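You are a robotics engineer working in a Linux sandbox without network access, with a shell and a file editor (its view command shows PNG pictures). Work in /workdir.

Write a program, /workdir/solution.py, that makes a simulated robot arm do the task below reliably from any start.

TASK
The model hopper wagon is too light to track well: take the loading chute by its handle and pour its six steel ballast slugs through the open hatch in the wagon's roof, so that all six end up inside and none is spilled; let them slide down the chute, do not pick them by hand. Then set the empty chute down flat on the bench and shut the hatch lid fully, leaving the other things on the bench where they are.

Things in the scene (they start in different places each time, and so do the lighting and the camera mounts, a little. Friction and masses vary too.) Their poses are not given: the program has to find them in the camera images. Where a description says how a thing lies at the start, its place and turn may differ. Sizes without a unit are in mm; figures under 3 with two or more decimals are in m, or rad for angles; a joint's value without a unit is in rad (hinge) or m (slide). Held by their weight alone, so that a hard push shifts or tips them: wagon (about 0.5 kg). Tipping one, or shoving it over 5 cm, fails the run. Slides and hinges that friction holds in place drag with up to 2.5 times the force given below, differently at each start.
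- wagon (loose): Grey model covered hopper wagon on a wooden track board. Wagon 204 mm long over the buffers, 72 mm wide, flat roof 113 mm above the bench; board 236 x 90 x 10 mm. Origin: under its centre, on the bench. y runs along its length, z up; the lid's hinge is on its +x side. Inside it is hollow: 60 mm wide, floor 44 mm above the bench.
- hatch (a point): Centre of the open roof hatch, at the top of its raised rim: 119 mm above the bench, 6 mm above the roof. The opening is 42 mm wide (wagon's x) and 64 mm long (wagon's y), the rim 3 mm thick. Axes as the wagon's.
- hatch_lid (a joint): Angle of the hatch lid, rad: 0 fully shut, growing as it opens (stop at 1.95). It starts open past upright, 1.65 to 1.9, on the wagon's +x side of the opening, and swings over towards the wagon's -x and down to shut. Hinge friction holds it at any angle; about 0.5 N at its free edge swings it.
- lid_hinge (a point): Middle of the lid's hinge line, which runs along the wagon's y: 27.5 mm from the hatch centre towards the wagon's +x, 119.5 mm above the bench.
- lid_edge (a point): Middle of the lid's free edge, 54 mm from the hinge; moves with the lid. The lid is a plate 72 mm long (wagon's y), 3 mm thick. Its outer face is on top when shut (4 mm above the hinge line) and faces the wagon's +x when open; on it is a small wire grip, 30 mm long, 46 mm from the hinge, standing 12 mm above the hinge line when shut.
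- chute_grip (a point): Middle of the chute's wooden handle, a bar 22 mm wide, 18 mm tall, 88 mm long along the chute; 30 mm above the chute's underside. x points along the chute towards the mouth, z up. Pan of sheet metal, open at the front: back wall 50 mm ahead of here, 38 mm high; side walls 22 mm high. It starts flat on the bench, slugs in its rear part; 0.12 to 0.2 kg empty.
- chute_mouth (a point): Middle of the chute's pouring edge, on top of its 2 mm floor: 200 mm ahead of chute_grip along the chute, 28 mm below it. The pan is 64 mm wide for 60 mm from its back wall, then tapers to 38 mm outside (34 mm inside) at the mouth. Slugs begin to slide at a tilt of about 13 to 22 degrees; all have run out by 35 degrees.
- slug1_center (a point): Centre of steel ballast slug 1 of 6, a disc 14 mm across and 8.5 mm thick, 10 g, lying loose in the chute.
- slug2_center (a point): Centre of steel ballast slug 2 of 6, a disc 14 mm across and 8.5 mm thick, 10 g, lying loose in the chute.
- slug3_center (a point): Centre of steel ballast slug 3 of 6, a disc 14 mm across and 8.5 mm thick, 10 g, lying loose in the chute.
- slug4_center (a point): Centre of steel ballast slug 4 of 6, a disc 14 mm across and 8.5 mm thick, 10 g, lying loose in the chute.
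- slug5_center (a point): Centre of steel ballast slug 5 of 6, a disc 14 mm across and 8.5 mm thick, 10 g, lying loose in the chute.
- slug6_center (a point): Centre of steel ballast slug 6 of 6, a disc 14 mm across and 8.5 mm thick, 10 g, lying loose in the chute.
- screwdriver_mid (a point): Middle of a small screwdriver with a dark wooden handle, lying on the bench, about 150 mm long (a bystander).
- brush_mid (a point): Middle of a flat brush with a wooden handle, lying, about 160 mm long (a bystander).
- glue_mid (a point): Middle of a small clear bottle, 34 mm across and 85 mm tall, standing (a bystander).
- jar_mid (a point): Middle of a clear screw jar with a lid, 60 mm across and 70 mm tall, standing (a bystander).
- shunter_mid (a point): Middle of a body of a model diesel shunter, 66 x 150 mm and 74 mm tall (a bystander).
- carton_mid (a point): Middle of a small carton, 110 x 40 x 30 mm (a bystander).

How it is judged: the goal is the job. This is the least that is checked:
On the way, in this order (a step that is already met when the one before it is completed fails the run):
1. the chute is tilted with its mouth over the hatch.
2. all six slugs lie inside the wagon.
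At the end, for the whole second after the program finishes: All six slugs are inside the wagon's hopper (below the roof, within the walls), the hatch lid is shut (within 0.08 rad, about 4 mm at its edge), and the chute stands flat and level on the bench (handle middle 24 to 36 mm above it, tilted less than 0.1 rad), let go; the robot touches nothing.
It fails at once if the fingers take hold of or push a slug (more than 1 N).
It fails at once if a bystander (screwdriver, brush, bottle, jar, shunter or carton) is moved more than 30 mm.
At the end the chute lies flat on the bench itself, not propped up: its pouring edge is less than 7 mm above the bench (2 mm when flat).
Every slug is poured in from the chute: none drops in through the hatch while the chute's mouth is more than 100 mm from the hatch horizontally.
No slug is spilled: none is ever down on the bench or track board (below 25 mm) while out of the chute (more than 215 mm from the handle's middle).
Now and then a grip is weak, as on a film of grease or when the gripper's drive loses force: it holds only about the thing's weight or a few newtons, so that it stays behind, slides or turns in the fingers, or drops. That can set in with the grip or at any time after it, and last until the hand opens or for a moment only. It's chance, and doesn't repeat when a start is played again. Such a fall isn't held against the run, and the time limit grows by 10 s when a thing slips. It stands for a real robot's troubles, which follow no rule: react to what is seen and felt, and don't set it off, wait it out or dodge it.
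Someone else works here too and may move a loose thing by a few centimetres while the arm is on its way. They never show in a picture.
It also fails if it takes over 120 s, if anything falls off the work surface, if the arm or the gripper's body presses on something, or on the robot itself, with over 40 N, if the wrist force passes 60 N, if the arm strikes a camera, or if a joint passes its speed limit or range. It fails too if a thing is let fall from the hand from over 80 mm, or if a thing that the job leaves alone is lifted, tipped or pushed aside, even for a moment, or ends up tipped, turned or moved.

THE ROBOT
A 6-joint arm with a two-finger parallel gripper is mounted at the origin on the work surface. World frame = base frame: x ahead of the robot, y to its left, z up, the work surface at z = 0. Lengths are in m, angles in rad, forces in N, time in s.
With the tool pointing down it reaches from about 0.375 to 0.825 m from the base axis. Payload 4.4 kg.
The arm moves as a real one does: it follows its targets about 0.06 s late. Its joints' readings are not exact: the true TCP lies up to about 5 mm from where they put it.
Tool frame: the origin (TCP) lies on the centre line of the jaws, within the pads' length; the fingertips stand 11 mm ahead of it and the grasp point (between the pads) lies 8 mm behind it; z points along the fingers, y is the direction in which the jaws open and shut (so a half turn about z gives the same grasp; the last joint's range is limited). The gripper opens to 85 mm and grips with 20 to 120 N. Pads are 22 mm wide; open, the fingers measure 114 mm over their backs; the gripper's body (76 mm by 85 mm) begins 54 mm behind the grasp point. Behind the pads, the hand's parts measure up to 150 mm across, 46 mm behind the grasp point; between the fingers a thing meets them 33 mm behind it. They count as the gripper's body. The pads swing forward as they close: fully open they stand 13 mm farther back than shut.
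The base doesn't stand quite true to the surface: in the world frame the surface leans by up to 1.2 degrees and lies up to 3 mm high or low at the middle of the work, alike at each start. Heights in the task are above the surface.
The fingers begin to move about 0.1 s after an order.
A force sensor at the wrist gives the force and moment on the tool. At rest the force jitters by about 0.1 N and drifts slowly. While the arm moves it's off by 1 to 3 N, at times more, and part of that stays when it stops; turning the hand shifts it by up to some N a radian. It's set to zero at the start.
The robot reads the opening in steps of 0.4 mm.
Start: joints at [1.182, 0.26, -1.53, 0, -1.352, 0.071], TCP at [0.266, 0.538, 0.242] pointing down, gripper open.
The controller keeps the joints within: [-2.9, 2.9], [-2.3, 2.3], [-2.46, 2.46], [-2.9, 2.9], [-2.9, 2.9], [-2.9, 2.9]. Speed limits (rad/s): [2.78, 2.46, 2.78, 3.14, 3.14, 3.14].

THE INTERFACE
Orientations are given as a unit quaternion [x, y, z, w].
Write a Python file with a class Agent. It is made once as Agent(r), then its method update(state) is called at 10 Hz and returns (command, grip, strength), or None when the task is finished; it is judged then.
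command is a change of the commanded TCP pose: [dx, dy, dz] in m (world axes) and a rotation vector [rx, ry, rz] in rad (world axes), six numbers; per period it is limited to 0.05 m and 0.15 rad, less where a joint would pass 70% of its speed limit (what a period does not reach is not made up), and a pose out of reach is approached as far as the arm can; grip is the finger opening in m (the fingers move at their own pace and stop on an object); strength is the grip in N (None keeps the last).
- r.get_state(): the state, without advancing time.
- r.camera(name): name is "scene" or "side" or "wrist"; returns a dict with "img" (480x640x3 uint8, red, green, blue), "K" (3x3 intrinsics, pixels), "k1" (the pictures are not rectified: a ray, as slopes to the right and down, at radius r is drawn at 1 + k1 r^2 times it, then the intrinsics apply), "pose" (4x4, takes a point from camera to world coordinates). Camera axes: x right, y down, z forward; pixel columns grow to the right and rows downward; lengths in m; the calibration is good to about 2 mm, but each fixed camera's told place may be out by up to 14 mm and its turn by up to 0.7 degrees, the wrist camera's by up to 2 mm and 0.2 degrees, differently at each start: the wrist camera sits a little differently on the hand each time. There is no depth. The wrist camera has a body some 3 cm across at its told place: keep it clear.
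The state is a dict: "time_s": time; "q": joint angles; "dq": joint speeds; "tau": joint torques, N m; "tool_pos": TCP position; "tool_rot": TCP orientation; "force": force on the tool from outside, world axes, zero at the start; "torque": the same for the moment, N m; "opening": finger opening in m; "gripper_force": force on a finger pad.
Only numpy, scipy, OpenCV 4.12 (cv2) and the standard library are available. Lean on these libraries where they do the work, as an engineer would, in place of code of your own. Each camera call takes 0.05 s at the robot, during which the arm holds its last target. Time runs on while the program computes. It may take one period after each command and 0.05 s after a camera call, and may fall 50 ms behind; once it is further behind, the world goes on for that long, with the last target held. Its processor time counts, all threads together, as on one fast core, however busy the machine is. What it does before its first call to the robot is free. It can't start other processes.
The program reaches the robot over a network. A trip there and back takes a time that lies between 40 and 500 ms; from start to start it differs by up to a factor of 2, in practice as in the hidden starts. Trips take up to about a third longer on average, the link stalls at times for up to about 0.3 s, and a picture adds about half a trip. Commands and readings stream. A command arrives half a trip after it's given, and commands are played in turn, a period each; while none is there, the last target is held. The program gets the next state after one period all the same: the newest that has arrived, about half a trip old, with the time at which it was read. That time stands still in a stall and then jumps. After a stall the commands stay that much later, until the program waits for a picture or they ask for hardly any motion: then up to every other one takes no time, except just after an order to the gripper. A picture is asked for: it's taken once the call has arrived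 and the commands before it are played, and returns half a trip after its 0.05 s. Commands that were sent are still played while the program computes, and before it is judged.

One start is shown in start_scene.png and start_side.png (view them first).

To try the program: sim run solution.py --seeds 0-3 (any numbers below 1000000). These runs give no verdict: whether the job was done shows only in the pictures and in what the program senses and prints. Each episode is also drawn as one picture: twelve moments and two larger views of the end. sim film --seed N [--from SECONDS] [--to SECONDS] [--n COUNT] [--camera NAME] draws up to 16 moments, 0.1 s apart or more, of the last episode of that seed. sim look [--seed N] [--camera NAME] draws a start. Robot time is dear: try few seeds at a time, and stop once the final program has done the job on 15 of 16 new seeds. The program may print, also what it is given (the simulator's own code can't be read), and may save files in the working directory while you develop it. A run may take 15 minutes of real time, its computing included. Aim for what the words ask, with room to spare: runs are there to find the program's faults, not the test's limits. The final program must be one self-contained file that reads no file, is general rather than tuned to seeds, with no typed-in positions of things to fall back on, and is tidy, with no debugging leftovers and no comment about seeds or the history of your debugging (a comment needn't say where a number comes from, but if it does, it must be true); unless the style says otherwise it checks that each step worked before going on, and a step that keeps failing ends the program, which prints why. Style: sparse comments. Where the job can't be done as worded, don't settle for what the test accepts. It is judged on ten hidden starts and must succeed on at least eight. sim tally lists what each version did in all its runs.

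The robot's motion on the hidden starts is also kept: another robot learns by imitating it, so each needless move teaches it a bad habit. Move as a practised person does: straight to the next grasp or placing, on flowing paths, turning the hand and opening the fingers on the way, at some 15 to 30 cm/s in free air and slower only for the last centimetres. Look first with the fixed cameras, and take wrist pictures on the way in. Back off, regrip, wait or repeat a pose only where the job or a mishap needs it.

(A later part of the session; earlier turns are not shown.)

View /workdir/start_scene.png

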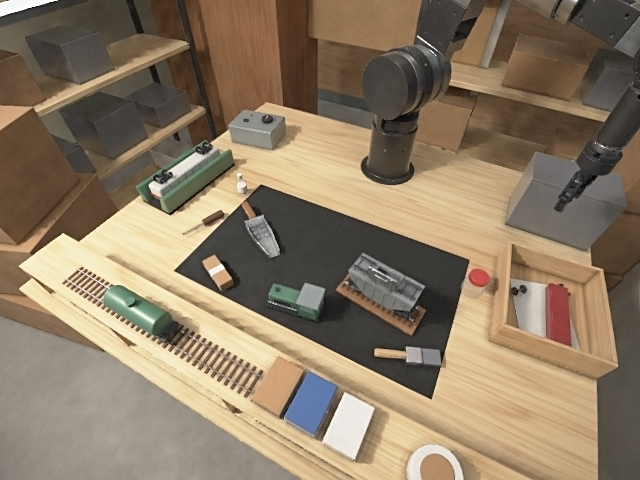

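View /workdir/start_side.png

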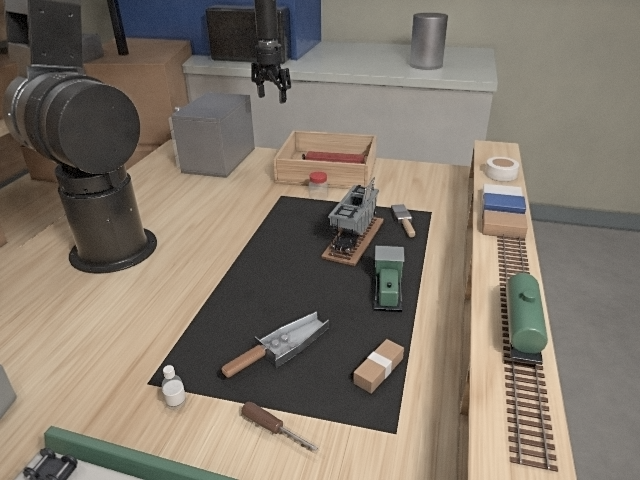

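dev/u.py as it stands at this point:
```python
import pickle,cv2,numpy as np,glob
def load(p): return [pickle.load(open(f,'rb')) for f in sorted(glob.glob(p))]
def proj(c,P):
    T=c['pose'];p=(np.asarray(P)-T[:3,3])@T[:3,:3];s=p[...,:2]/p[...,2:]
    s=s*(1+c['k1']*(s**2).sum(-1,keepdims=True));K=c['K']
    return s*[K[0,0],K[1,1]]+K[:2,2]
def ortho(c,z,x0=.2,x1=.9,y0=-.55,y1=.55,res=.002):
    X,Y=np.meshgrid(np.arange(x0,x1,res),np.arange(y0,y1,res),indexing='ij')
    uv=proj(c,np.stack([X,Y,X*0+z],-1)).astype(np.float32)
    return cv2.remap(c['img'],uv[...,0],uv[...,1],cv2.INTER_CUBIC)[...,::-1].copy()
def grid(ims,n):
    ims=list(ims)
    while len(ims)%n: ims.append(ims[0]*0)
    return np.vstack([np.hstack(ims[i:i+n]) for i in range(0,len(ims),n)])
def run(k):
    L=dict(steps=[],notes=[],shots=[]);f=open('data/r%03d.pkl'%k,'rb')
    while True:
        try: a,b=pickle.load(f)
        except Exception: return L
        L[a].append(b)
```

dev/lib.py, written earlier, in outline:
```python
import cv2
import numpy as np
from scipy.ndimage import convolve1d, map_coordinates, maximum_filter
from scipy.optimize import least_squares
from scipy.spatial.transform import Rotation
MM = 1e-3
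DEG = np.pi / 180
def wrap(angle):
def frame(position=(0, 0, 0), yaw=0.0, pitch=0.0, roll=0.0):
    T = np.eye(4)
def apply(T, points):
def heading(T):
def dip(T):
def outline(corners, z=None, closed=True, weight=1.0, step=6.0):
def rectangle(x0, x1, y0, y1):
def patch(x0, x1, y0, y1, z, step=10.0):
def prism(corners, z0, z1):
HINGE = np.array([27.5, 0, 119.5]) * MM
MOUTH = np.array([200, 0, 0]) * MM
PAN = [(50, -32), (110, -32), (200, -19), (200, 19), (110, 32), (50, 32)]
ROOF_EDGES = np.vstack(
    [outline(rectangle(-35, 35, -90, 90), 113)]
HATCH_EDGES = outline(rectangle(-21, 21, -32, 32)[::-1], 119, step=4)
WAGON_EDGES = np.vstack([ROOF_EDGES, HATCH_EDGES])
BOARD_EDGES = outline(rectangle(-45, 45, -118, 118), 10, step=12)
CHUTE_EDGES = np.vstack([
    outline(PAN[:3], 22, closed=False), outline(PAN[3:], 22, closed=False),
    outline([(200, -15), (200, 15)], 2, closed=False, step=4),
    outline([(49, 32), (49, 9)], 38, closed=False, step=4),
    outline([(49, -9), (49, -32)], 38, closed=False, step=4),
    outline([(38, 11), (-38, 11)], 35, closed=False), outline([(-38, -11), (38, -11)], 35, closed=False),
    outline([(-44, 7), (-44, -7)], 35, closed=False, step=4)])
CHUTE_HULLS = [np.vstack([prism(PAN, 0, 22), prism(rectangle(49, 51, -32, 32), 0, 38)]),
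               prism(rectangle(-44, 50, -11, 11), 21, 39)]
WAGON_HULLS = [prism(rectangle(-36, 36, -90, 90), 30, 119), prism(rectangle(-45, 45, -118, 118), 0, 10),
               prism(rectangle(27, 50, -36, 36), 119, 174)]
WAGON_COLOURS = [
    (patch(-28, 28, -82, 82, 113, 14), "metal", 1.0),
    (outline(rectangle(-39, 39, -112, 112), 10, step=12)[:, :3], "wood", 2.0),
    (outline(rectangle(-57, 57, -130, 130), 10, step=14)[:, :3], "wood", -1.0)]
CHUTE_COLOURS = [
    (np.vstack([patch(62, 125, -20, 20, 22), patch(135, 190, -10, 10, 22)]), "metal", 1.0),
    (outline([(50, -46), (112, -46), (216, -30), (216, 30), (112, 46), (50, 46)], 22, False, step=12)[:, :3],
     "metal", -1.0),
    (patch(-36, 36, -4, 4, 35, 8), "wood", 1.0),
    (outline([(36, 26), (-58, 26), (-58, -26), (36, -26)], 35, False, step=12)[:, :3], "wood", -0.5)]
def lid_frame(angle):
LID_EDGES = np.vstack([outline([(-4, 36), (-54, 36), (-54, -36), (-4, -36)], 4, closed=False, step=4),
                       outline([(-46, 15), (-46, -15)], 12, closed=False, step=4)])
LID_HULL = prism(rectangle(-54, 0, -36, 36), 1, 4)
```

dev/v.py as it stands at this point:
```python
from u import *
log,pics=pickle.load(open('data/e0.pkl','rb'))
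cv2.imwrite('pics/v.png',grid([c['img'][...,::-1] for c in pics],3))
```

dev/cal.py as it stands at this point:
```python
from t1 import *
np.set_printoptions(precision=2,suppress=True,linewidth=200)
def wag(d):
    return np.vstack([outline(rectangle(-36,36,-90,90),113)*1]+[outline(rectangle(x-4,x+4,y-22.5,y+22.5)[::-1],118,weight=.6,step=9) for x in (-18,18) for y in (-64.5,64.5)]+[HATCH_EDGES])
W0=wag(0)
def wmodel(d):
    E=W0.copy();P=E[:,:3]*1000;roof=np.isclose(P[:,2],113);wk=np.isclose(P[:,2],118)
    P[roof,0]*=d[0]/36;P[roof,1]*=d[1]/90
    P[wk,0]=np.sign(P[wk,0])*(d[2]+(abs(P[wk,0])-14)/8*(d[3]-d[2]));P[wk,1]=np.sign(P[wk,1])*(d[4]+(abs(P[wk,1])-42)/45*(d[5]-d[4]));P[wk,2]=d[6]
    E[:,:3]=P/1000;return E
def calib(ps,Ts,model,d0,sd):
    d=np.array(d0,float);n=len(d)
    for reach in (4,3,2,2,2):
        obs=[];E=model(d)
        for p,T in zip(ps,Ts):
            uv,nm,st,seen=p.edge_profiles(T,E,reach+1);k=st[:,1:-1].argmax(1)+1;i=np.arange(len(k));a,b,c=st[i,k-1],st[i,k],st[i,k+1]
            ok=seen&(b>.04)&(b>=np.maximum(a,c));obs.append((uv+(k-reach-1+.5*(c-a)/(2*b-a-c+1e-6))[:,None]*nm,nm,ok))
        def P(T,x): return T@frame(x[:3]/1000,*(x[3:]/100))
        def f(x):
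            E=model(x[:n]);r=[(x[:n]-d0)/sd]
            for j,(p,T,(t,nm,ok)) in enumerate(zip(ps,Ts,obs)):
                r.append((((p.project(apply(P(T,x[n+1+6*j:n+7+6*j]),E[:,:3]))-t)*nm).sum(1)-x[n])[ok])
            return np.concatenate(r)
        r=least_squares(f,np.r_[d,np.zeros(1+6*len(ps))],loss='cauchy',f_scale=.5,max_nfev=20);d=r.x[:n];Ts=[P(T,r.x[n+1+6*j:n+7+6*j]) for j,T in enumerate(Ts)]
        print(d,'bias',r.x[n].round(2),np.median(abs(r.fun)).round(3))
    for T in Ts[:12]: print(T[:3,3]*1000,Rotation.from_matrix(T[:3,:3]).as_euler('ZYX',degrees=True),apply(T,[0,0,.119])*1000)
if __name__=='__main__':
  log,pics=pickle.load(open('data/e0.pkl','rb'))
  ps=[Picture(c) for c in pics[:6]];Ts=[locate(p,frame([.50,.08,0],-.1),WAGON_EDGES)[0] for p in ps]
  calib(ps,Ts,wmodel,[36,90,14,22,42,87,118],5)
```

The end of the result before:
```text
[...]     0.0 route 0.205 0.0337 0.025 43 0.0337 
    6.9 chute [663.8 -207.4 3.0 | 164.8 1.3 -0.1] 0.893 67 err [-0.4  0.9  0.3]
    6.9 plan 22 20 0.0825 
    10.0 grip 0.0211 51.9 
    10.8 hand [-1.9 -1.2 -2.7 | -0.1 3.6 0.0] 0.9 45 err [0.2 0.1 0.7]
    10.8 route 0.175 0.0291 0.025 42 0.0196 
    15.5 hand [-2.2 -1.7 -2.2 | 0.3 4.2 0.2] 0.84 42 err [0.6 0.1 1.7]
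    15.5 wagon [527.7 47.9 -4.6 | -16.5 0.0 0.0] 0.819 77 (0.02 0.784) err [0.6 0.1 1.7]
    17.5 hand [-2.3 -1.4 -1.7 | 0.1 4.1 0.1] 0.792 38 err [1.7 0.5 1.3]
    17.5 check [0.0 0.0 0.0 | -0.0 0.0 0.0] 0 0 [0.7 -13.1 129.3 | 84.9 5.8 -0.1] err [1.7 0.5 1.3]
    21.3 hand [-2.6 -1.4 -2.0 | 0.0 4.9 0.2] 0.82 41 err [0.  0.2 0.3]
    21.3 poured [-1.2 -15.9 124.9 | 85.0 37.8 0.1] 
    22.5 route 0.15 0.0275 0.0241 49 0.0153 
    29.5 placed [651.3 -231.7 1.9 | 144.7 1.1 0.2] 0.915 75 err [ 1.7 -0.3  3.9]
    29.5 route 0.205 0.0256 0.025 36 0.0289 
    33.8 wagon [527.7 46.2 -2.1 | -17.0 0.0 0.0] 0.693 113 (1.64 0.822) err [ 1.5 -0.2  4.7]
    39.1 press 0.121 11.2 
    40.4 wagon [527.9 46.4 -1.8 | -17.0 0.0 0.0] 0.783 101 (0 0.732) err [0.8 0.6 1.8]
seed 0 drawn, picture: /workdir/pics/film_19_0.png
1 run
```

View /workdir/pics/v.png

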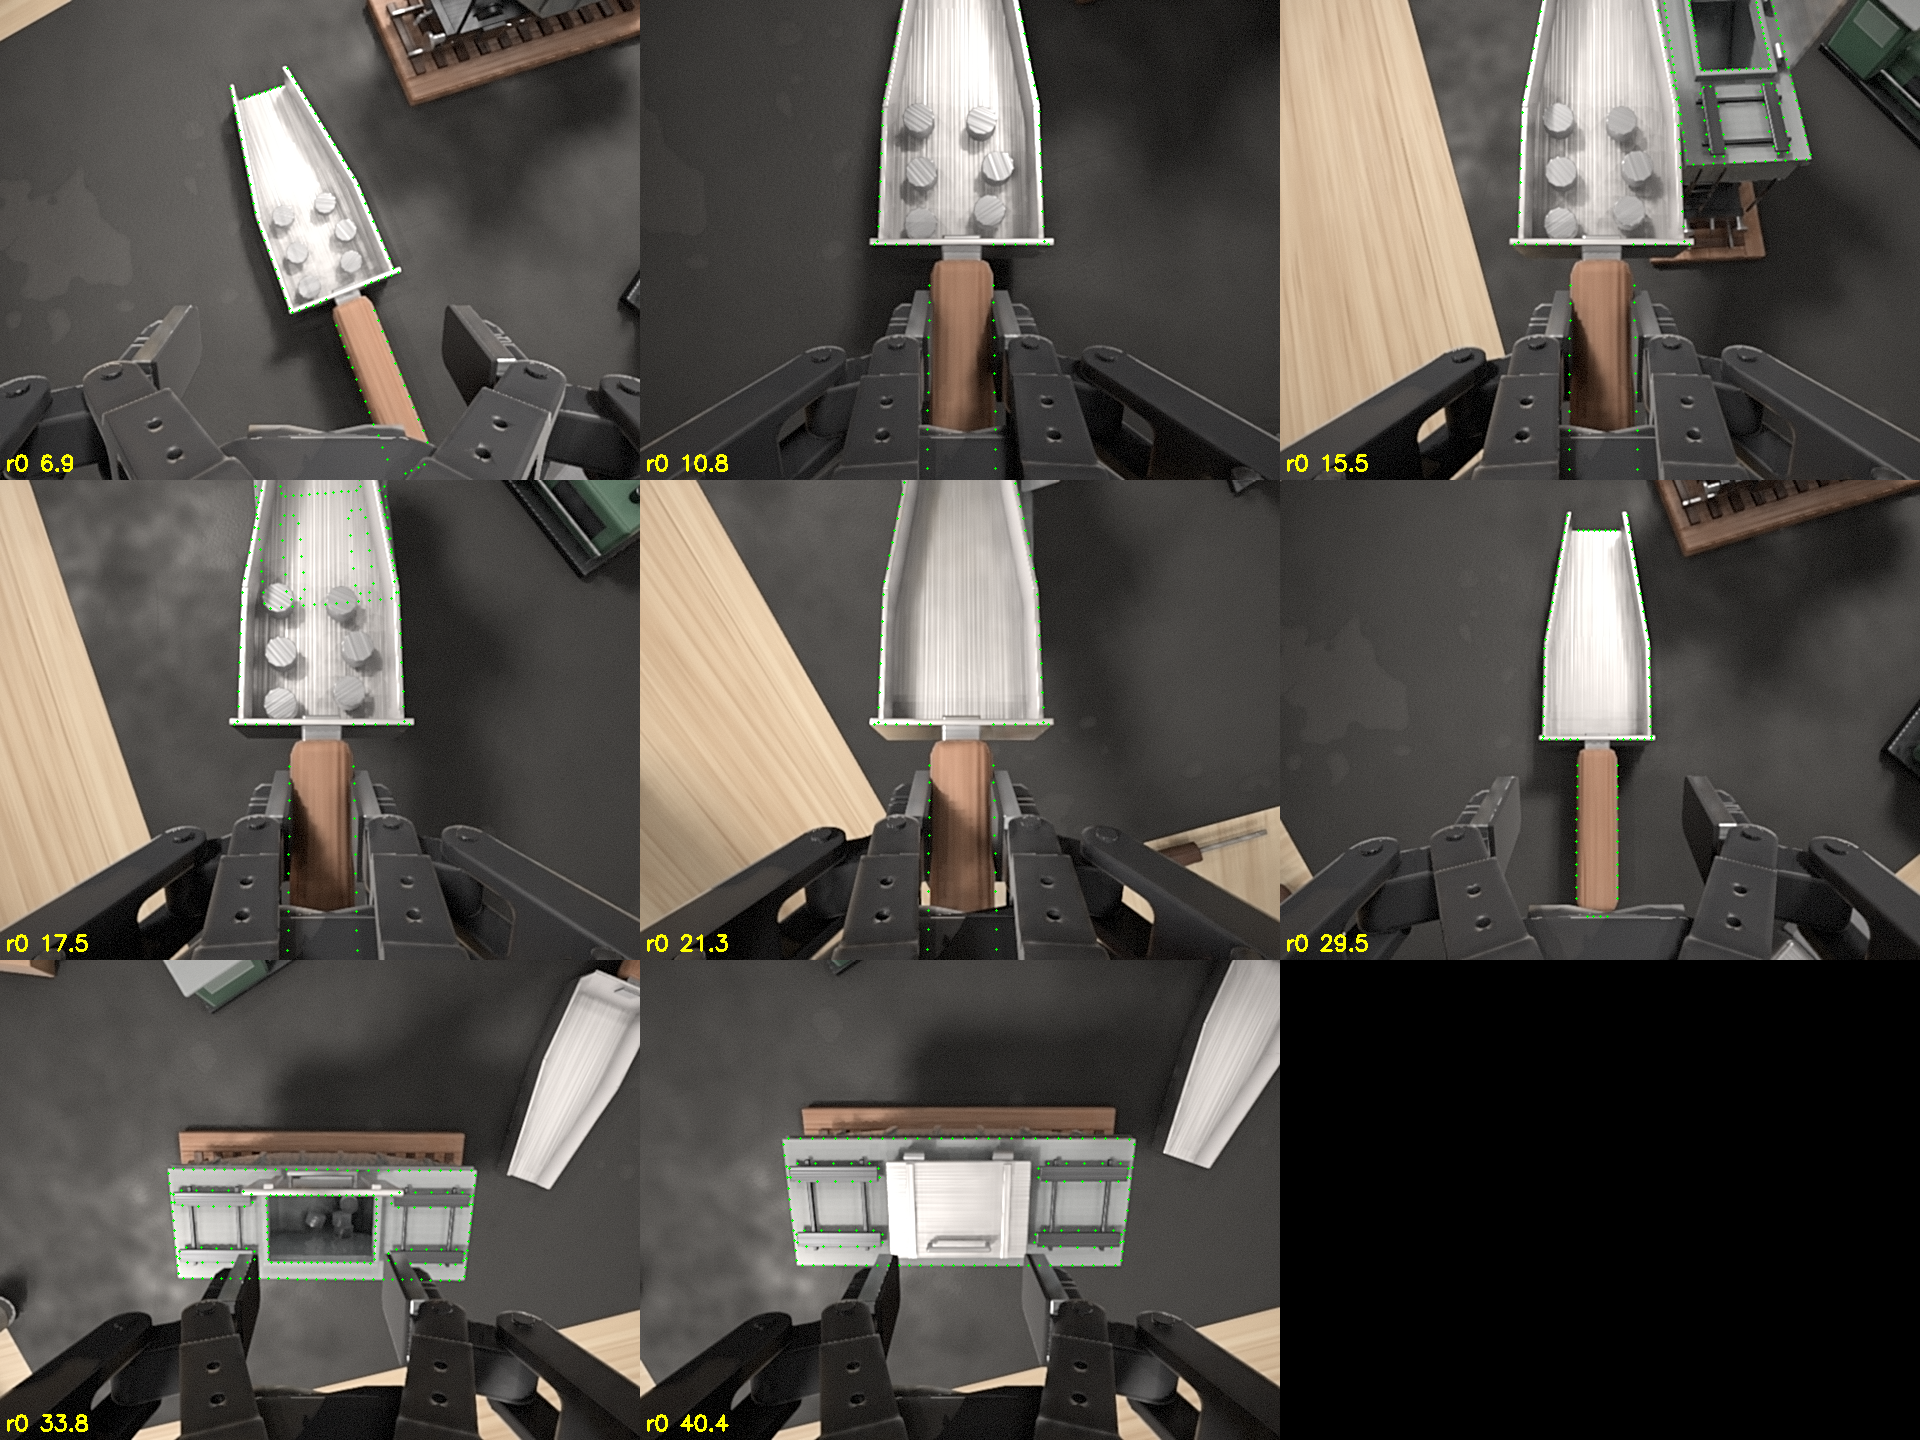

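```bash
cd /workdir; cat > dev/lg.py <<'E'
from u import *
import sys
np.set_printoptions(precision=1,suppress=True,linewidth=220)
L=run(int(sys.argv[1]));a,b=map(float,sys.argv[2:4])
for st,p,o in L['steps']:
    if a<=st['time_s']<=b: print('%.2f'%st['time_s'],p[:3]*1000,st['tool_pos']*1000,'F',st['force'],'M',(st['torque']*100).round(0),'%.1f %.1f %.0f'%(o*1000,st['opening']*1000,st['gripper_force']))
E
python3 dev/lg.py 0 7 12; echo; python3 dev/lg.py 0 25.5 29; echo;  python3 dev/lg.py 0 32.5 41
```

```text
7.22 [ 622.1 -217.7  104.5] [ 620.1 -216.5  110.1] F [-5.5 -3.   2.2] M [-27.  -4.   8.] 85.0 84.8 0
7.36 [ 624.8 -218.3   96.1] [ 620.1 -216.5  110.1] F [-5.4 -3.1  2.1] M [-27.  -2.   8.] 85.0 84.8 0
7.45 [ 628.3 -219.1   84.5] [ 620.5 -216.8  109.9] F [-5.4 -3.   2.2] M [-27.  -2.   8.] 85.0 84.8 0
7.56 [ 631.4 -219.7   71.7] [ 623.2 -218.2  108.6] F [-5.3 -3.   2.1] M [-25.  -3.   7.] 85.0 84.8 0
7.66 [ 633.3 -220.1   59.1] [ 627.2 -220.7  104.2] F [-5.3 -3.4  2.6] M [-28.  -3.   6.] 85.0 84.8 0
7.77 [ 634.  -220.3   47.7] [ 629.4 -223.2   92.9] F [-5.8 -3.2  2.3] M [-28.   0.   9.] 85.0 84.8 0
7.84 [ 634.1 -220.3   38.8] [ 630.6 -224.1   83.2] F [-5.3 -3.1  2.2] M [-25.   0.   8.] 85.0 84.8 0
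7.95 [ 634.1 -220.3   32.7] [ 631.5 -223.7   70.8] F [-6.3 -2.9  2.4] M [-23.   4.   7.] 85.0 84.8 0
8.06 [ 634.1 -220.3   29.2] [ 634.3 -222.9   58.3] F [-5.2 -3.   1.7] M [-25.  -0.   6.] 85.0 84.8 0
8.16 [ 634.1 -220.3   27.6] [ 634.5 -221.4   46.2] F [-5.9 -3.3  1.7] M [-23.  -1.   5.] 85.0 84.8 0
8.27 [ 634.1 -220.3   27.2] [ 633.5 -220.3   35. ] F [-5.4 -3.1  1.4] M [-25.   1.   5.] 85.0 84.8 0
8.36 [ 634.1 -220.3   27.2] [ 633.1 -219.9   29.2] F [-5.7 -3.9  1.5] M [-26.  -1.   7.] 80.0 84.8 0
8.45 [ 634.1 -220.3   27.2] [ 633.3 -220.    27. ] F [-5.7 -3.2  1.9] M [-26.   0.   7.] 75.0 84.8 0
8.56 [ 634.1 -220.3   27.2] [ 633.8 -220.    26.8] F [-5.3 -3.2  2.1] M [-23.   0.   5.] 70.0 84.8 0
8.66 [ 634.1 -220.3   27.2] [ 634.  -220.    26.7] F [-5.5 -3.3  1.8] M [-25.  -1.   7.] 65.0 84.8 0
8.70 [ 634.1 -220.3   27.2] [ 634.  -220.    26.7] F [-5.4 -3.2  1.7] M [-25.  -1.   8.] 60.0 84.5 0
8.82 [ 634.1 -220.3   27.2] [ 634.  -220.    26.7] F [-5.6 -3.1  1.7] M [-24.  -2.   6.] 55.0 77.4 0
8.94 [ 634.1 -220.3   27.2] [ 634.  -220.    26.7] F [-5.5 -3.3  1.8] M [-25.   0.   7.] 50.0 70.4 0
9.05 [ 634.1 -220.3   27.2] [ 634.  -220.    26.7] F [-5.6 -3.4  1.7] M [-25.   0.   6.] 45.0 65.3 0
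9.15 [ 634.1 -220.3   27.2] [ 634.  -220.    26.7] F [-5.4 -3.4  1.9] M [-25.  -2.   5.] 40.0 60.2 0
9.27 [ 634.1 -220.3   27.2] [ 633.4 -219.8   26.3] F [-5.2 -3.2  2.2] M [-22.  -1.   8.] 35.0 55.1 0
9.37 [ 634.1 -220.3   27.2] [ 633.2 -219.7   26.2] F [-5.2 -3.3  2. ] M [-21.  -1.   4.] 30.0 50.0 0
9.45 [ 634.1 -220.3   27.2] [ 633.3 -219.7   26.3] F [-5.4 -3.3  1.9] M [-26.  -1.   5.] 25.0 45.4 0
9.54 [ 634.1 -220.3   27.2] [ 633.5 -219.8   26.8] F [-5.4 -3.3  1.6] M [-25.  -2.   5.] 20.0 40.3 0
9.67 [ 634.1 -220.3   27.2] [ 633.8 -219.9   27.5] F [-5.6 -3.4  1.9] M [-25.  -0.   6.] 15.0 35.2 0
9.76 [ 634.1 -220.3   27.2] [ 633.9 -219.9   27.7] F [-5.5 -3.5  1.9] M [-25.   1.   7.] 0.0 30.1 0
9.83 [ 634.1 -220.3   27.2] [ 633.9 -219.9   27.7] F [-6.4 -4.6  2.6] M [-42.  14.  18.] 0.0 25.8 1
9.97 [ 634.1 -220.3   28.9] [ 633.9 -220.    27.7] F [-5.1 -2.3  4. ] M [17. -1. -7.] 0.0 21.1 52
10.03 [ 634.1 -220.3   33.9] [ 633.9 -220.    27.8] F [-4.8 -2.8  9.8] M [45. 34. -4.] 0.0 20.3 97
10.16 [ 634.1 -220.3   40.5] [ 633.9 -220.    27.8] F [-3.7 -3.4 11.1] M [43. 24. -6.] 0.0 20.3 97
10.25 [ 634.1 -220.3   45.5] [ 633.9 -220.    27.8] F [-5.2 -2.5  9.1] M [49. 32. -6.] 0.0 20.3 97
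10.32 [ 634.1 -220.3   47.2] [ 634.1 -220.1   28.3] F [-5.8 -3.1  1. ] M [-27.  -9.   9.] 0.0 20.3 97
10.45 [ 634.1 -220.3   48. ] [ 635.1 -220.4   31.7] F [-5.1 -3.1 -1. ] M [-42. -29.   5.] 0.0 20.3 97
10.94 [ 634.1 -220.3   51.5] [ 634.  -220.1   49.5] F [-5.4 -3.3  0. ] M [-38. -20.   6.] 0.0 19.9 98
11.01 [ 634.1 -220.3   59.3] [ 634.  -220.1   49.6] F [-5.5 -3.2 -0.1] M [-40. -22.   6.] 0.0 19.9 98
11.12 [ 634.1 -220.3   72.1] [ 633.9 -220.    49.9] F [-5.7 -3.3 -0.2] M [-38. -21.   5.] 0.0 19.9 98
11.23 [ 634.1 -220.3   88.5] [ 633.9 -220.1   50.9] F [-5.6 -2.9 -0.4] M [-40. -23.   6.] 0.0 19.9 98
11.32 [ 634.1 -220.3  106.4] [ 633.2 -219.8   53.7] F [-5.8 -3.7 -0.7] M [-40. -25.   7.] 0.0 19.9 98
11.43 [ 634.1 -220.3  123.6] [ 632.5 -219.7   62.6] F [-5.6 -4.7 -1.6] M [-48. -24.  11.] 0.0 19.9 98
11.54 [ 634.  -220.3  139.2] [ 633.2 -218.    79.1] F [-5.5 -3.9 -1. ] M [-40. -25.   8.] 0.0 19.9 98
11.63 [ 633.5 -220.   152.6] [ 634.  -217.2   95.2] F [-5.5 -3.8  1.2] M [-42. -28.   7.] 0.0 19.9 98
11.72 [ 632.  -219.2  162.9] [ 634.7 -217.4  112. ] F [-5.2 -4.   1.3] M [-43. -30.   7.] 0.0 19.9 98
11.80 [ 629.1 -217.8  169.8] [ 635.  -217.7  124.9] F [-5.5 -3.4  1. ] M [-42. -30.  10.] 0.0 19.9 98
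11.94 [ 624.8 -215.7  173.4] [ 635.3 -217.7  145.7] F [-4.5 -3.6  0.6] M [-43. -33.   9.] 0.0 19.9 98

25.56 [ 626.2 -216.   151.7] [ 593.2 -198.8  161.7] F [-4.5 -2.2  1.2] M [-51. -16.  10.] 0.0 19.9 100
25.67 [ 629.9 -218.1  147.2] [ 600.4 -202.9  158.7] F [-5.3 -2.5  1.9] M [-49. -20.   9.] 0.0 19.9 100
25.77 [ 632.3 -219.4  140.6] [ 607.2 -206.8  155.9] F [-5.1 -2.3  1.9] M [-49. -22.  10.] 0.0 19.9 100
25.78 [ 633.5 -220.1  131.7] [ 607.7 -207.1  155.7] F [-4.9 -2.2  1.6] M [-49. -22.   8.] 0.0 19.9 100
25.78 [ 634.  -220.3  121. ] [ 607.7 -207.1  155.7] F [-4.9 -2.2  1.6] M [-49. -22.   8.] 0.0 19.9 100
26.07 [ 634.  -220.4  108.8] [ 623.6 -216.1  147.9] F [-5.3 -3.5  2.4] M [-46. -23.   9.] 0.0 19.9 100
26.17 [ 634.  -220.4   95.6] [ 628.1 -218.6  142.5] F [-4.9 -3.3  1.2] M [-43. -26.  10.] 0.0 19.9 100
26.25 [ 634.  -220.4   82. ] [ 629.  -219.9  138. ] F [-4.7 -3.8  1.6] M [-46. -31.  11.] 0.0 19.9 100
26.37 [ 634.  -220.4   68.6] [ 633.7 -220.9  130.4] F [-4.5 -4.3  2.3] M [-42. -28.  10.] 0.0 19.9 100
26.48 [ 634.  -220.4   56.5] [ 634.8 -220.6  119.1] F [-5.1 -3.6  1.6] M [-39. -24.   9.] 0.0 19.9 100
26.57 [ 634.  -220.4   46.6] [ 634.  -220.4  108.9] F [-5.1 -3.7  1.2] M [-42. -23.   9.] 0.0 19.9 100
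26.68 [ 634.  -220.4   39.2] [ 633.7 -220.5   97.1] F [-5.6 -2.7  1.4] M [-39. -21.   9.] 0.0 19.9 100
26.77 [ 634.  -220.4   34.1] [ 634.  -220.6   86.4] F [-5.5 -3.7  1.1] M [-37. -20.   8.] 0.0 19.9 100
26.88 [ 634.  -220.4   30.8] [ 633.9 -220.5   72.8] F [-5.9 -3.1  1. ] M [-36. -19.   7.] 0.0 19.9 100
26.92 [ 634.  -220.4   28.8] [ 633.6 -220.3   67.6] F [-5.5 -2.8  0.6] M [-37. -17.   9.] 0.0 19.9 100
26.92 [ 634.  -220.4   27.7] [ 633.6 -220.3   67.6] F [-5.5 -2.8  0.6] M [-37. -17.   9.] 0.0 19.9 100
27.18 [ 634.  -220.4   27.2] [ 634.5 -220.7   44.2] F [-5.7 -3.3  0.8] M [-35. -15.   8.] 0.0 19.9 100
27.27 [ 634.  -220.4   27.1] [ 635.9 -221.    40.4] F [-5.  -3.2  1.1] M [-34. -16.   7.] 0.0 19.9 100
27.35 [ 634.  -220.4   27.1] [ 635.7 -220.8   35.9] F [-4.6 -3.4  3.5] M [-5. 33.  7.] 60.0 19.9 100
27.45 [ 634.  -220.4   27.1] [ 634.6 -220.3   31.1] F [ 1.7 -4.8 25.1] M [ 89. 158. -15.] 60.0 19.9 103
27.57 [ 634.  -220.4   27.1] [ 634.1 -220.3   29.8] F [ 6.6 -7.7 52. ] M [149. 209. -28.] 60.0 19.9 108
27.66 [ 634.  -220.4   27.1] [ 634.1 -220.3   29.8] F [ 6.8 -7.3 51.9] M [155. 203. -31.] 60.0 19.9 108
27.77 [ 634.  -220.4   27.1] [ 634.2 -220.4   29.2] F [-6.  -2.3  2.3] M [-21.   1.   9.] 60.0 22.3 0
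27.86 [ 634.  -220.4   28.1] [ 635.1 -220.7   28.4] F [-5.3 -3.3  2.6] M [-24.  -3.   6.] 60.0 35.6 0
27.96 [ 634.  -220.4   32.1] [ 634.8 -220.6   27.9] F [-5.6 -3.3  1.9] M [-24.  -0.   7.] 60.0 50.8 0
28.07 [ 634.  -220.4   40.2] [ 634.6 -220.5   27.6] F [-5.5 -3.2  2.5] M [-25.  -4.   5.] 60.0 59.8 0
28.17 [ 634.  -220.4   51.4] [ 633.9 -220.3   27.1] F [-5.3 -2.9  2.1] M [-26.   0.   6.] 60.0 59.8 0
28.27 [ 634.  -220.4   63.5] [ 633.7 -220.2   26.9] F [-5.5 -3.2  1.9] M [-24.  -2.   6.] 60.0 59.8 0
28.35 [ 634.  -220.4   75.6] [ 633.7 -220.2   26.9] F [-5.6 -3.3  2. ] M [-26.  -2.   7.] 60.0 59.8 0
28.42 [ 634.  -220.4   87.8] [ 633.3 -220.    27.6] F [-5.6 -3.3  1.7] M [-28.  -6.   6.] 60.0 59.8 0
28.42 [ 634.  -220.4   98.9] [ 633.3 -220.    27.6] F [-5.6 -3.3  1.7] M [-28.  -6.   6.] 60.0 59.8 0
28.42 [ 634.  -220.4  107. ] [ 633.3 -220.    27.6] F [-5.6 -3.3  1.7] M [-28.  -6.   6.] 60.0 59.8 0
28.73 [ 634.  -220.4  111.1] [ 632.7 -219.5   64.4] F [-5.9 -2.9  2.7] M [-24.   1.   7.] 60.0 59.8 0
28.84 [ 634.  -220.4  112.1] [ 634.3 -219.8   70.4] F [-5.4 -3.6  1.4] M [-27.  -4.   7.] 60.0 59.8 0
28.98 [ 634.  -220.4  113.1] [ 632.1 -219.2   79.7] F [-4.9 -2.5  1.6] M [-26.  -2.   8.] 46.0 59.8 0

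32.58 [551.2  20.9 208.8] [578.4 -33.2 214.7] F [ 2.4 -0.9  0.9] M [-9. -1. -3.] 46.0 46.1 0
32.71 [546.   30.6 208.9] [574.6 -19.8 214.9] F [ 3.3 -1.9  1. ] M [-8. -3. -4.] 46.0 46.1 0
32.82 [542.  38. 209.] [570.1  -7.8 215. ] F [ 3.5 -2.7  1.1] M [-10.  -4.  -5.] 46.0 46.1 0
32.89 [539.6  42.4 209.1] [566.    0.7 214.9] F [ 4.4 -3.4  0.2] M [-9. -7. -6.] 46.0 46.1 0
33.02 [538.5  44.3 209.1] [558.8  15.  214.9] F [ 3.7 -3.6  0.1] M [-11. -10.  -7.] 46.0 46.1 0
33.06 [538.3  44.8 209.1] [556.1  19.6 214.9] F [ 3.9 -3.2  0.5] M [-12. -11.  -6.] 46.0 46.1 0
33.20 [538.3  44.8 209.1] [547.7  33.4 214.7] F [ 4.6 -3.6  0.2] M [-13. -10.  -7.] 46.0 46.1 0
33.31 [539.4  44.4 209.1] [543.2  39.8 214.6] F [ 4.3 -3.8  0.1] M [-12. -13.  -6.] 46.0 46.1 0
33.93 [543.6  43.  208.9] [538.7  45.7 210. ] F [ 4.  -5.   0.2] M [-17. -13.  -4.] 46.0 46.1 0
34.02 [552.2  40.1 208.6] [538.7  45.9 209.9] F [ 3.9 -5.1  0.2] M [-18. -15.  -5.] 46.0 46.1 0
34.12 [563.9  36.2 208.1] [538.7  45.6 209.8] F [ 4.1 -5.   0.5] M [-17. -14.  -5.] 46.0 46.1 0
34.20 [576.5  32.  207.3] [538.8  45.3 208.9] F [ 3.8 -5.  -0.1] M [-17. -11.  -4.] 46.0 46.1 0
34.33 [587.7  28.2 205. ] [544.8  44.8 208.7] F [ 3.4 -4.6 -0.6] M [-15.  -9.  -6.] 46.0 46.1 0
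34.39 [595.9  25.4 199.2] [552.   42.9 209.3] F [ 3.  -4.8 -0.1] M [-14. -11.  -7.] 46.0 46.1 0
34.39 [600.1  24.  190.3] [552.   42.9 209.3] F [ 3.  -4.8 -0.1] M [-14. -11.  -7.] 46.0 46.1 0
34.62 [600.4  23.9 181.5] [579.3  33.2 205.4] F [ 5.1 -5.3  0.4] M [-20. -24.  -6.] 46.0 46.1 0
34.73 [597.6  24.8 176.1] [579.7  32.3 202.1] F [ 3.3 -4.3 -0.5] M [-13.  -6.  -7.] 46.0 46.1 0
34.83 [593.   26.2 174. ] [585.9  29.  204.6] F [ 3.6 -4.2  0.5] M [-17. -10.  -7.] 46.0 46.1 0
34.90 [587.6  27.9 173.5] [593.8  25.9 204.8] F [ 3.1 -4.5  1.5] M [-17. -11.  -6.] 46.0 46.1 0
35.02 [582.   29.5 173.1] [602.7  23.7 191.8] F [ 4.4 -5.  -1.6] M [-18. -15.  -5.] 46.0 46.1 0
35.10 [576.5  31.2 172.7] [603.6  23.7 182.8] F [ 5.5 -5.2  0.1] M [-17. -21.  -6.] 46.0 46.1 0
35.21 [571.   32.9 172.2] [598.9  23.1 173.1] F [ 4.6 -4.9 -0.2] M [-16. -16.  -7.] 46.0 46.1 0
35.33 [565.5  34.6 171.5] [590.3  23.3 168.8] F [ 4.  -5.3 -0.2] M [-18. -10.  -8.] 46.0 46.1 0
35.42 [560.1  36.2 170.4] [585.2  25.9 171.5] F [ 4.1 -5.4 -0.2] M [-19. -13.  -7.] 46.0 46.1 0
35.51 [554.9  37.8 168.7] [582.   28.6 175. ] F [ 4.1 -5.1  0.8] M [-16. -15.  -7.] 46.0 46.1 0
35.60 [549.9  39.4 166.4] [577.9  31.  176.8] F [ 4.1 -4.9  0.5] M [-18. -13.  -8.] 46.0 46.1 0
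35.73 [545.3  40.8 163.3] [570.7  33.5 174.9] F [ 5.4 -4.8  1.3] M [-19. -34.  -6.] 46.0 46.1 1
35.82 [541.1  42.1 159.7] [565.   34.9 172.3] F [ 5.2 -4.9  0.8] M [-19. -33.  -5.] 46.0 46.1 1
35.91 [537.4  43.2 155.5] [559.6  36.4 170.2] F [ 5.1 -5.4  1.3] M [-21. -30.  -6.] 46.0 46.1 1
36.02 [534.4  44.1 150.7] [553.6  38.2 168.3] F [ 4.7 -5.8  2.1] M [-27. -25.  -6.] 46.0 46.1 1
36.11 [532.   44.8 145.6] [549.7  39.5 166.9] F [ 4.4 -5.6  1.6] M [-31. -21.  -3.] 46.0 46.1 1
36.23 [530.3  45.3 140.7] [544.2  41.3 163.4] F [ 4.1 -5.2  1.3] M [-23. -19.  -4.] 46.0 46.1 1
36.27 [529.4  45.6 137. ] [542.4  41.9 161.9] F [ 4.3 -5.   1.9] M [-22. -16.  -6.] 46.0 46.1 1
36.40 [529.   45.8 135.1] [537.6  43.3 156.4] F [ 4.1 -4.4  1.5] M [-22. -11.  -4.] 46.0 46.1 1
36.51 [528.9  45.8 134.6] [534.1  44.3 150.9] F [ 4.3 -5.   1.9] M [-20.  -6.  -7.] 46.0 46.1 1
36.63 [528.9  45.8 134.6] [531.3  45.1 144.8] F [ 3.4 -4.8  1.8] M [-16.   1.  -9.] 46.0 46.1 1
36.73 [528.9  45.8 134.3] [530.2  45.5 141.3] F [ 3.2 -4.9  1.4] M [-20.   5.  -9.] 46.0 46.1 1
36.77 [528.9  45.8 134. ] [530.   45.7 140.2] F [ 3.  -5.   1.7] M [-20.   7.  -7.] 46.0 46.1 1
36.92 [528.9  45.8 133.7] [529.8  45.9 138. ] F [ 3.4 -4.8  1.7] M [-21.   6.  -9.] 46.0 46.1 1
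37.03 [528.9  45.8 133.4] [529.7  45.9 136.7] F [ 3.4 -4.6  1.4] M [-11.   8. -10.] 46.0 46.1 1
37.12 [528.9  45.8 133.1] [529.4  45.9 135.6] F [ 3.4 -4.1  1.8] M [-3.  3. -7.] 46.0 46.1 1
37.19 [528.9  45.8 132.8] [529.3  45.9 135. ] F [ 3.7 -4.2  1.6] M [-4.  1. -8.] 46.0 46.1 1
37.33 [528.9  45.8 132.5] [529.3  45.9 134.4] F [ 3.2 -4.5  1.7] M [-11.   8.  -9.] 46.0 46.1 1
37.43 [528.9  45.8 132.2] [529.5  45.9 134.3] F [ 3.1 -5.1  1.7] M [-21.   9.  -8.] 46.0 46.1 1
37.52 [528.9  45.8 131.9] [529.6  45.9 134.3] F [ 3.2 -5.2  1.7] M [-22.   9.  -6.] 46.0 46.1 1
37.60 [528.9  45.8 131.6] [529.3  45.9 133.7] F [ 4.7 -4.3  0.9] M [ -6. -26.  -6.] 46.0 46.1 1
37.73 [528.9  45.8 131.3] [528.9  45.8 132.9] F [ 5.1 -4.6  1.2] M [ -9. -31.  -5.] 46.0 46.1 1
37.82 [528.9  45.8 131. ] [528.9  45.8 132.7] F [ 4.5 -4.4  1.3] M [ -8. -21.  -5.] 46.0 46.1 1
37.89 [528.9  45.8 130.7] [529.   45.8 132.4] F [ 4.1 -4.3  1.6] M [ -7. -10.  -7.] 46.0 46.1 1
38.02 [528.9  45.8 130.4] [529.   45.8 132.2] F [ 2.9 -4.4  1.5] M [-10.  11. -10.] 46.0 46.1 1
38.09 [528.9  45.8 130.1] [529.1  45.8 132.1] F [ 2.9 -4.8  1.6] M [-17.  11.  -9.] 46.0 46.1 1
38.22 [528.9  45.8 129.8] [529.3  46.2 131.8] F [ 3.6 -6.1  1.4] M [-37.  -3.  -7.] 46.0 46.1 1
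38.33 [528.9  45.8 129.5] [529.1  46.2 131.2] F [ 5.6 -5.   1.1] M [-22. -35.  -4.] 46.0 46.1 1
38.41 [528.9  45.8 129.2] [528.8  46.1 130.7] F [ 5.3 -4.9  1.3] M [-15. -33.  -3.] 46.0 46.1 1
38.52 [528.9  45.8 128.9] [528.7  46.1 130.4] F [ 4.8 -4.6  1.4] M [-14. -22.  -4.] 46.0 46.1 1
38.60 [528.9  45.8 128.6] [528.8  46.1 130.2] F [ 3.9 -4.5  1.3] M [-14. -10.  -6.] 46.0 46.1 1
38.73 [528.9  45.8 128.3] [528.8  46.1 129.9] F [ 2.9 -4.6  1.5] M [-16.  15. -12.] 46.0 46.1 1
38.81 [528.9  45.8 128. ] [528.9  46.1 129.8] F [ 2.8 -5.   1.5] M [-21.  14.  -9.] 46.0 46.1 1
38.81 [528.9  45.8 127.7] [528.9  46.1 129.8] F [ 2.8 -5.   1.5] M [-21.  14.  -9.] 46.0 46.1 1
39.02 [528.9  45.8 127.4] [529.2  46.2 129.4] F [ 2.2 -5.   2.3] M [-28.  28. -15.] 46.0 46.1 1
39.12 [528.7  45.8 128.4] [529.1  46.2 129. ] F [ 2.4 -4.6 12.9] M [-35.  16. -13.] 46.0 46.1 6
39.17 [528.1  46.  132.3] [529.1  46.2 128.9] F [ 1.7 -4.4 18.7] M [-35.  28. -13.] 46.0 46.1 9
39.32 [526.7  46.4 140.2] [529.2  46.2 128.9] F [-0.6 -4.8 19.5] M [-39.  74. -13.] 46.0 46.1 10
39.40 [525.   47.  151.1] [529.2  46.2 128.9] F [-1.  -4.9 19.7] M [-39.  84. -13.] 46.0 46.1 10
39.52 [523.   47.6 162.9] [529.2  46.3 128.9] F [-0.7 -7.7 19.4] M [-100.   74.  -18.] 46.0 46.1 10
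39.59 [521.2  48.1 173.8] [529.1  46.5 129.1] F [ 5.4 -8.4  8.6] M [-108.  -29.   -6.] 46.0 46.1 4
39.72 [519.9  48.5 181.7] [523.7  46.5 133.9] F [ 4.7 -5.1 -0.8] M [-17. -15.  -6.] 46.0 46.1 0
39.82 [519.2  48.7 185.6] [519.2  46.7 144.6] F [ 2.9 -5.4 -0.8] M [-18. -13.  -6.] 46.0 46.1 0
39.92 [519.1  48.8 186.6] [518.6  47.7 162.2] F [ 4.1 -5.1  0.2] M [-16. -15.  -5.] 46.0 46.1 0
40.01 [519.1  48.8 186.6] [521.   48.7 175.9] F [ 4.1 -4.8  0.7] M [-18. -13.  -7.] 46.0 46.1 0
```

```bash
cd /workdir; cat > dev/cal2.py <<'E'
from cal import *
import lib
def cmodel(d):
    wz,bx,bz,hw,hz,tx,sx,w1,w2,mz=d
    f=lambda c,z,n:np.array([[*(np.array([*c[0],z])+(np.array([*c[1],z])-[*c[0],z])*u)/1000,*np.r_[np.subtract(c[1],c[0]),0]/np.linalg.norm(np.subtract(c[1],c[0])),1] for u in (np.arange(n)+.5)/n])
    return np.vstack([f([(56,-w1),(sx-2,-w1)],wz,10),f([(sx,-w1),(200,-w2)],wz,15),f([(200,w2),(sx,w1)],wz,15),f([(sx-2,w1),(56,w1)],wz,10),f([(200,-13),(200,13)],mz,8),f([(bx,31),(bx,9)],bz,6),f([(bx,-9),(bx,-31)],bz,6),f([(38,hw),(-38,hw)],hz,12),f([(-38,-hw),(38,-hw)],hz,12),f([(tx,6),(tx,-6)],hz,4)])
log,pics=pickle.load(open('data/e0.pkl','rb'));L=run(0)
ps=[Picture(c) for c in pics[6:]];Ts=[locate(p,frame([.66,-.2,0],2.88),CHUTE_EDGES)[0] for p in ps]
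for n in L['notes']:
    if n['tag'] in('chute','placed','hand'):
        p=Picture(L['shots'][n['shot']]);p.clear[(330 if n['tag']=='hand' else 425):]=0;ps.append(p);Ts.append(n['draw'][0][0])
d0=[22,49,38,11,33,-44,110,32,19,2]
calib(ps,Ts,cmodel,d0,np.array([2,2,.01,1,3,.01,2,.01,1,.01]))
for st,p,o in L['steps']:
    if 9.9<st['time_s']<10.2 or 27.3<st['time_s']<28: print(st['time_s'],np.degrees(p[3:]),(Rotation.from_quat(st['tool_rot'])*Rotation.from_euler('x',np.pi)).as_euler('ZYX',degrees=True))
im=cv2.resize(L['shots'][3]['img'][:400,200:440,::-1],None,fx=3,fy=3,interpolation=cv2.INTER_CUBIC);draw(im,ps[4],Ts[4],CHUTE_EDGES,(0,0,255),3) if 0 else 0
im2=cv2.resize(L['shots'][7]['img'][40:440,200:440,::-1],None,fx=3,fy=3,interpolation=cv2.INTER_CUBIC)
cv2.imwrite('pics/v.png',np.hstack([im,im2]))
E
python3 dev/cal2.py
```

View /workdir/pics/v.png

```text
[ 21.13  49.66  38.    10.53  33.44 -44.   110.7   32.    18.92   2.  ] bias 1.46 0.099
[ 21.17  49.64  38.    10.55  33.55 -44.   110.63  32.    18.92   2.  ] bias 1.47 0.118
[ 21.32  49.62  38.    10.54  33.66 -44.   110.63  32.    18.92   2.  ] bias 1.41 0.118
[ 21.51  49.61  38.    10.57  33.72 -44.   110.63  32.    18.89   2.  ] bias 1.36 0.12
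[ 21.06  49.7   38.    10.46  33.99 -44.   110.73  32.    18.93   2.  ] bias 1.54 0.107
[ 662.84 -206.5    -2.42] [164.84   0.56   0.89] [ 662.19 -204.42  116.56]
[ 663.31 -206.97    0.51] [164.87   1.33   0.51] [ 660.91 -205.22  119.47]
[ 661.32 -205.88   -3.93] [164.99   0.41  -0.77] [ 660.08 -207.21  115.06]
[ 663.7  -207.18    0.05] [164.81   1.1    0.39] [ 661.71 -205.8   119.02]
[ 653.91 -232.06   18.69] [144.73   3.37  -1.32] [ 646.61 -230.26  137.45]
[ 384.34 -116.97  134.28] [70.6  -6.3   2.94] [ 385.77 -131.31  252.41]
[ 451.46 -149.95  143.81] [68.38  5.72 -0.36] [ 455.14 -138.65  262.22]
[ 463.79 -114.93  241.46] [68.48 37.5  -0.02] [490.33 -47.52 335.86]
[ 650.82 -231.68   -1.47] [144.63   0.88   0.97] [ 650.51 -228.97  117.5 ]
9.9667 [144.79 -22.    -0.  ] [144.8  -22.08   0.02]
10.025 [144.79 -22.    -0.  ] [144.8  -22.08   0.02]
10.1583 [144.79 -22.    -0.  ] [144.8  -22.08   0.02]
27.35 [144.73 -23.31  -0.19] [144.73 -23.13  -0.32]
27.45 [144.73 -23.31  -0.19] [144.71 -23.36  -0.22]
27.5667 [144.73 -23.31  -0.19] [144.7  -23.44  -0.16]
27.6583 [144.73 -23.31  -0.19] [144.7  -23.44  -0.16]
27.7667 [144.73 -23.31  -0.19] [144.72 -23.4   -0.18]
27.8583 [144.73 -23.31  -0.19] [144.74 -23.25  -0.23]
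27.9583 [144.73 -23.31  -0.19] [144.74 -23.3   -0.22]
```

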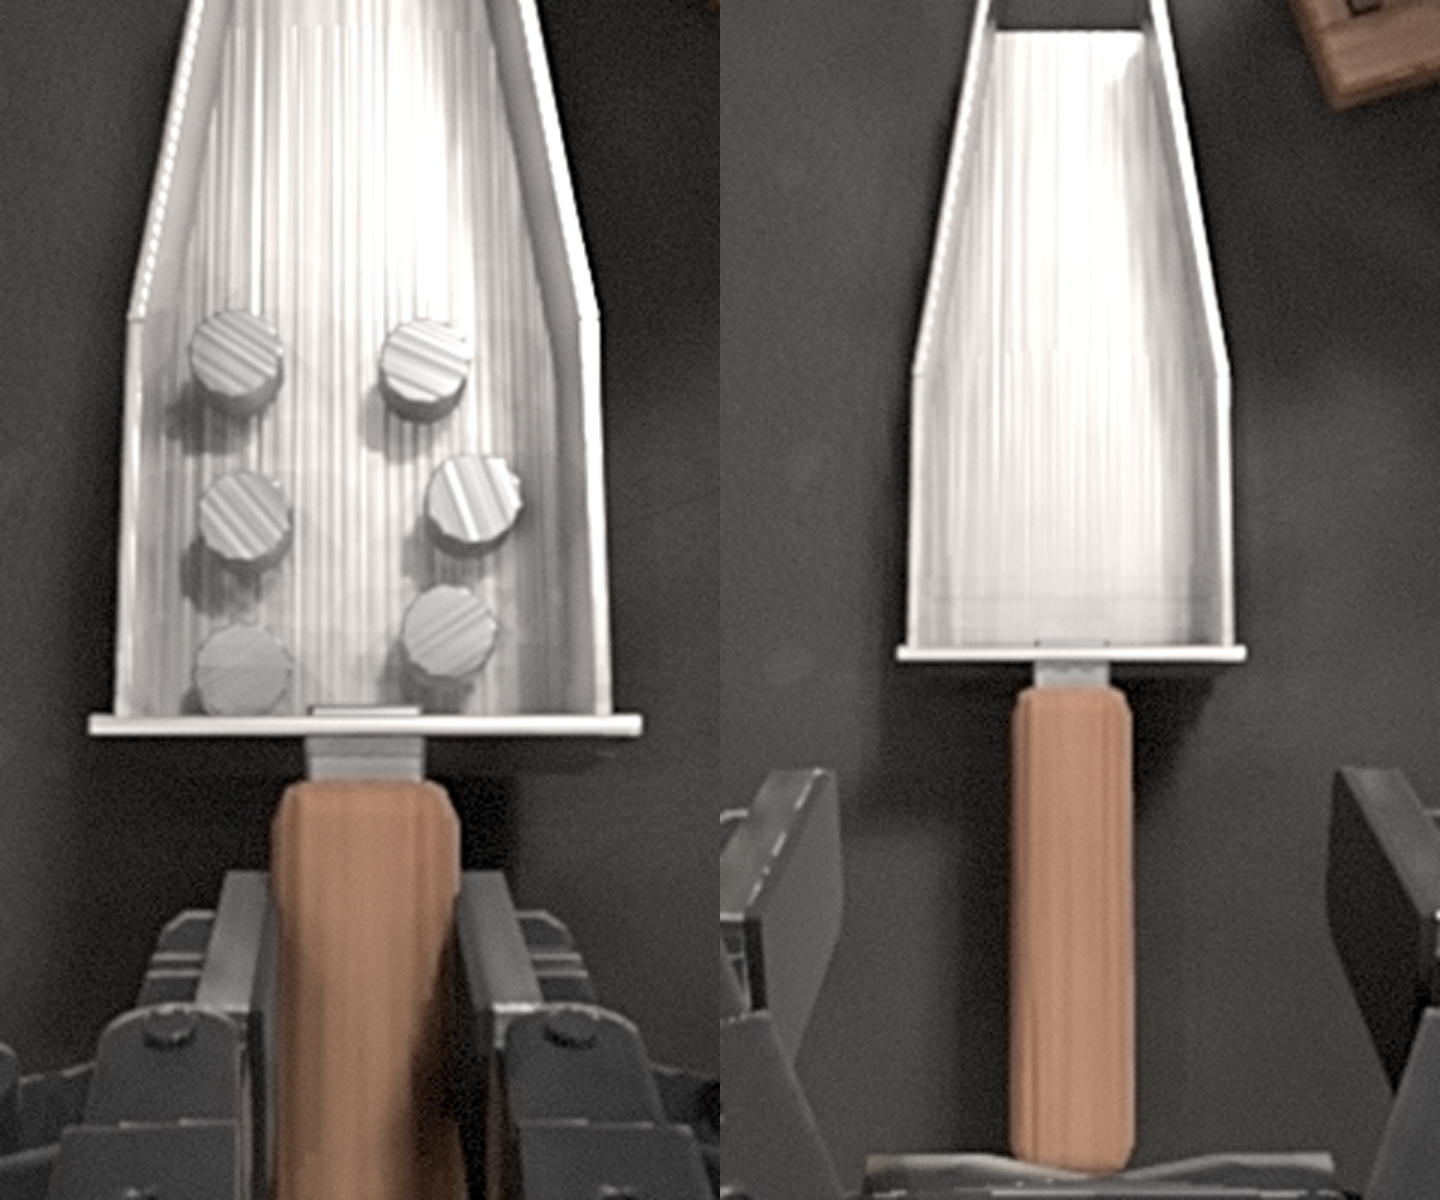

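```bash
cd /workdir; cp dev/cal.py dev/cal_old.py; python3 - <<'E'
s=open('dev/cal.py').read()
s=s.replace("*nm,nm,ok))","*nm,nm,ok,b))").replace("(t,nm,ok))","(t,nm,ok,b))").replace("-x[n])[ok]","-x[n]*b)[ok]")
open('dev/cal.py','w').write(s)
s=open('dev/cal2.py').read()
s=s[:s.index("for st,p,o")].replace("np.array([2,2,.01,1,3,.01,2,.01,1,.01])","np.array([.01,2,.01,1,3,.01,2,.01,.01,.01])")
open('dev/cal2.py','w').write(s)
E
python3 dev/cal.py | tail -7; python3 dev/cal2.py | tail -10
```

```text
[ 35.05  89.97  13.58  22.61  41.01  86.8  116.14] bias 1.91 0.147
[531.06  44.93  -2.01] [-17.06  -0.95  -0.63] [529.55  46.76 116.97]
[529.45  46.24  -3.04] [-16.95  -0.73  -0.32] [528.19  47.31 115.95]
[528.24  45.62  -1.75] [-16.99  -0.09  -0.02] [528.06  45.72 117.25]
[531.29  46.32  -1.05] [-16.86  -1.45  -0.3 ] [528.6   47.78 117.91]
[529.96  47.53  -2.68] [-16.98  -1.3   -0.02] [527.39  48.36 116.29]
[530.54  45.92  -0.61] [-17.04  -1.43  -0.41] [527.94  47.6  118.35]
[ 22.    49.08  38.    11.    34.28 -44.   109.58  32.    19.     2.  ] bias 2.18 0.077
[ 662.48 -206.41   -0.69] [164.82   1.05  -0.19] [ 660.27 -206.21  118.29]
[ 663.26 -206.95    2.06] [164.88   1.51   0.21] [ 660.35 -205.71  121.02]
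[ 661.03 -206.6    -1.62] [164.89   0.88  -0.83] [ 658.82 -207.79  117.35]
[ 663.54 -206.99    1.15] [164.85   1.26  -0.23] [ 660.88 -206.75  120.12]
[ 653.56 -232.03   18.98] [144.82   3.62  -0.32] [ 647.04 -228.25  137.74]
[ 384.67 -116.56  134.36] [70.41 -6.5   1.05] [ 382.2  -129.97  252.57]
[ 451.54 -149.24  143.33] [68.38  5.32  0.26] [ 456.1  -139.18  261.82]
[ 463.89 -114.51  241.53] [68.54 37.32  0.51] [491.26 -47.76 336.17]
[ 650.82 -231.46   -0.23] [144.69   1.14   0.58] [ 649.59 -229.11  118.74]
```

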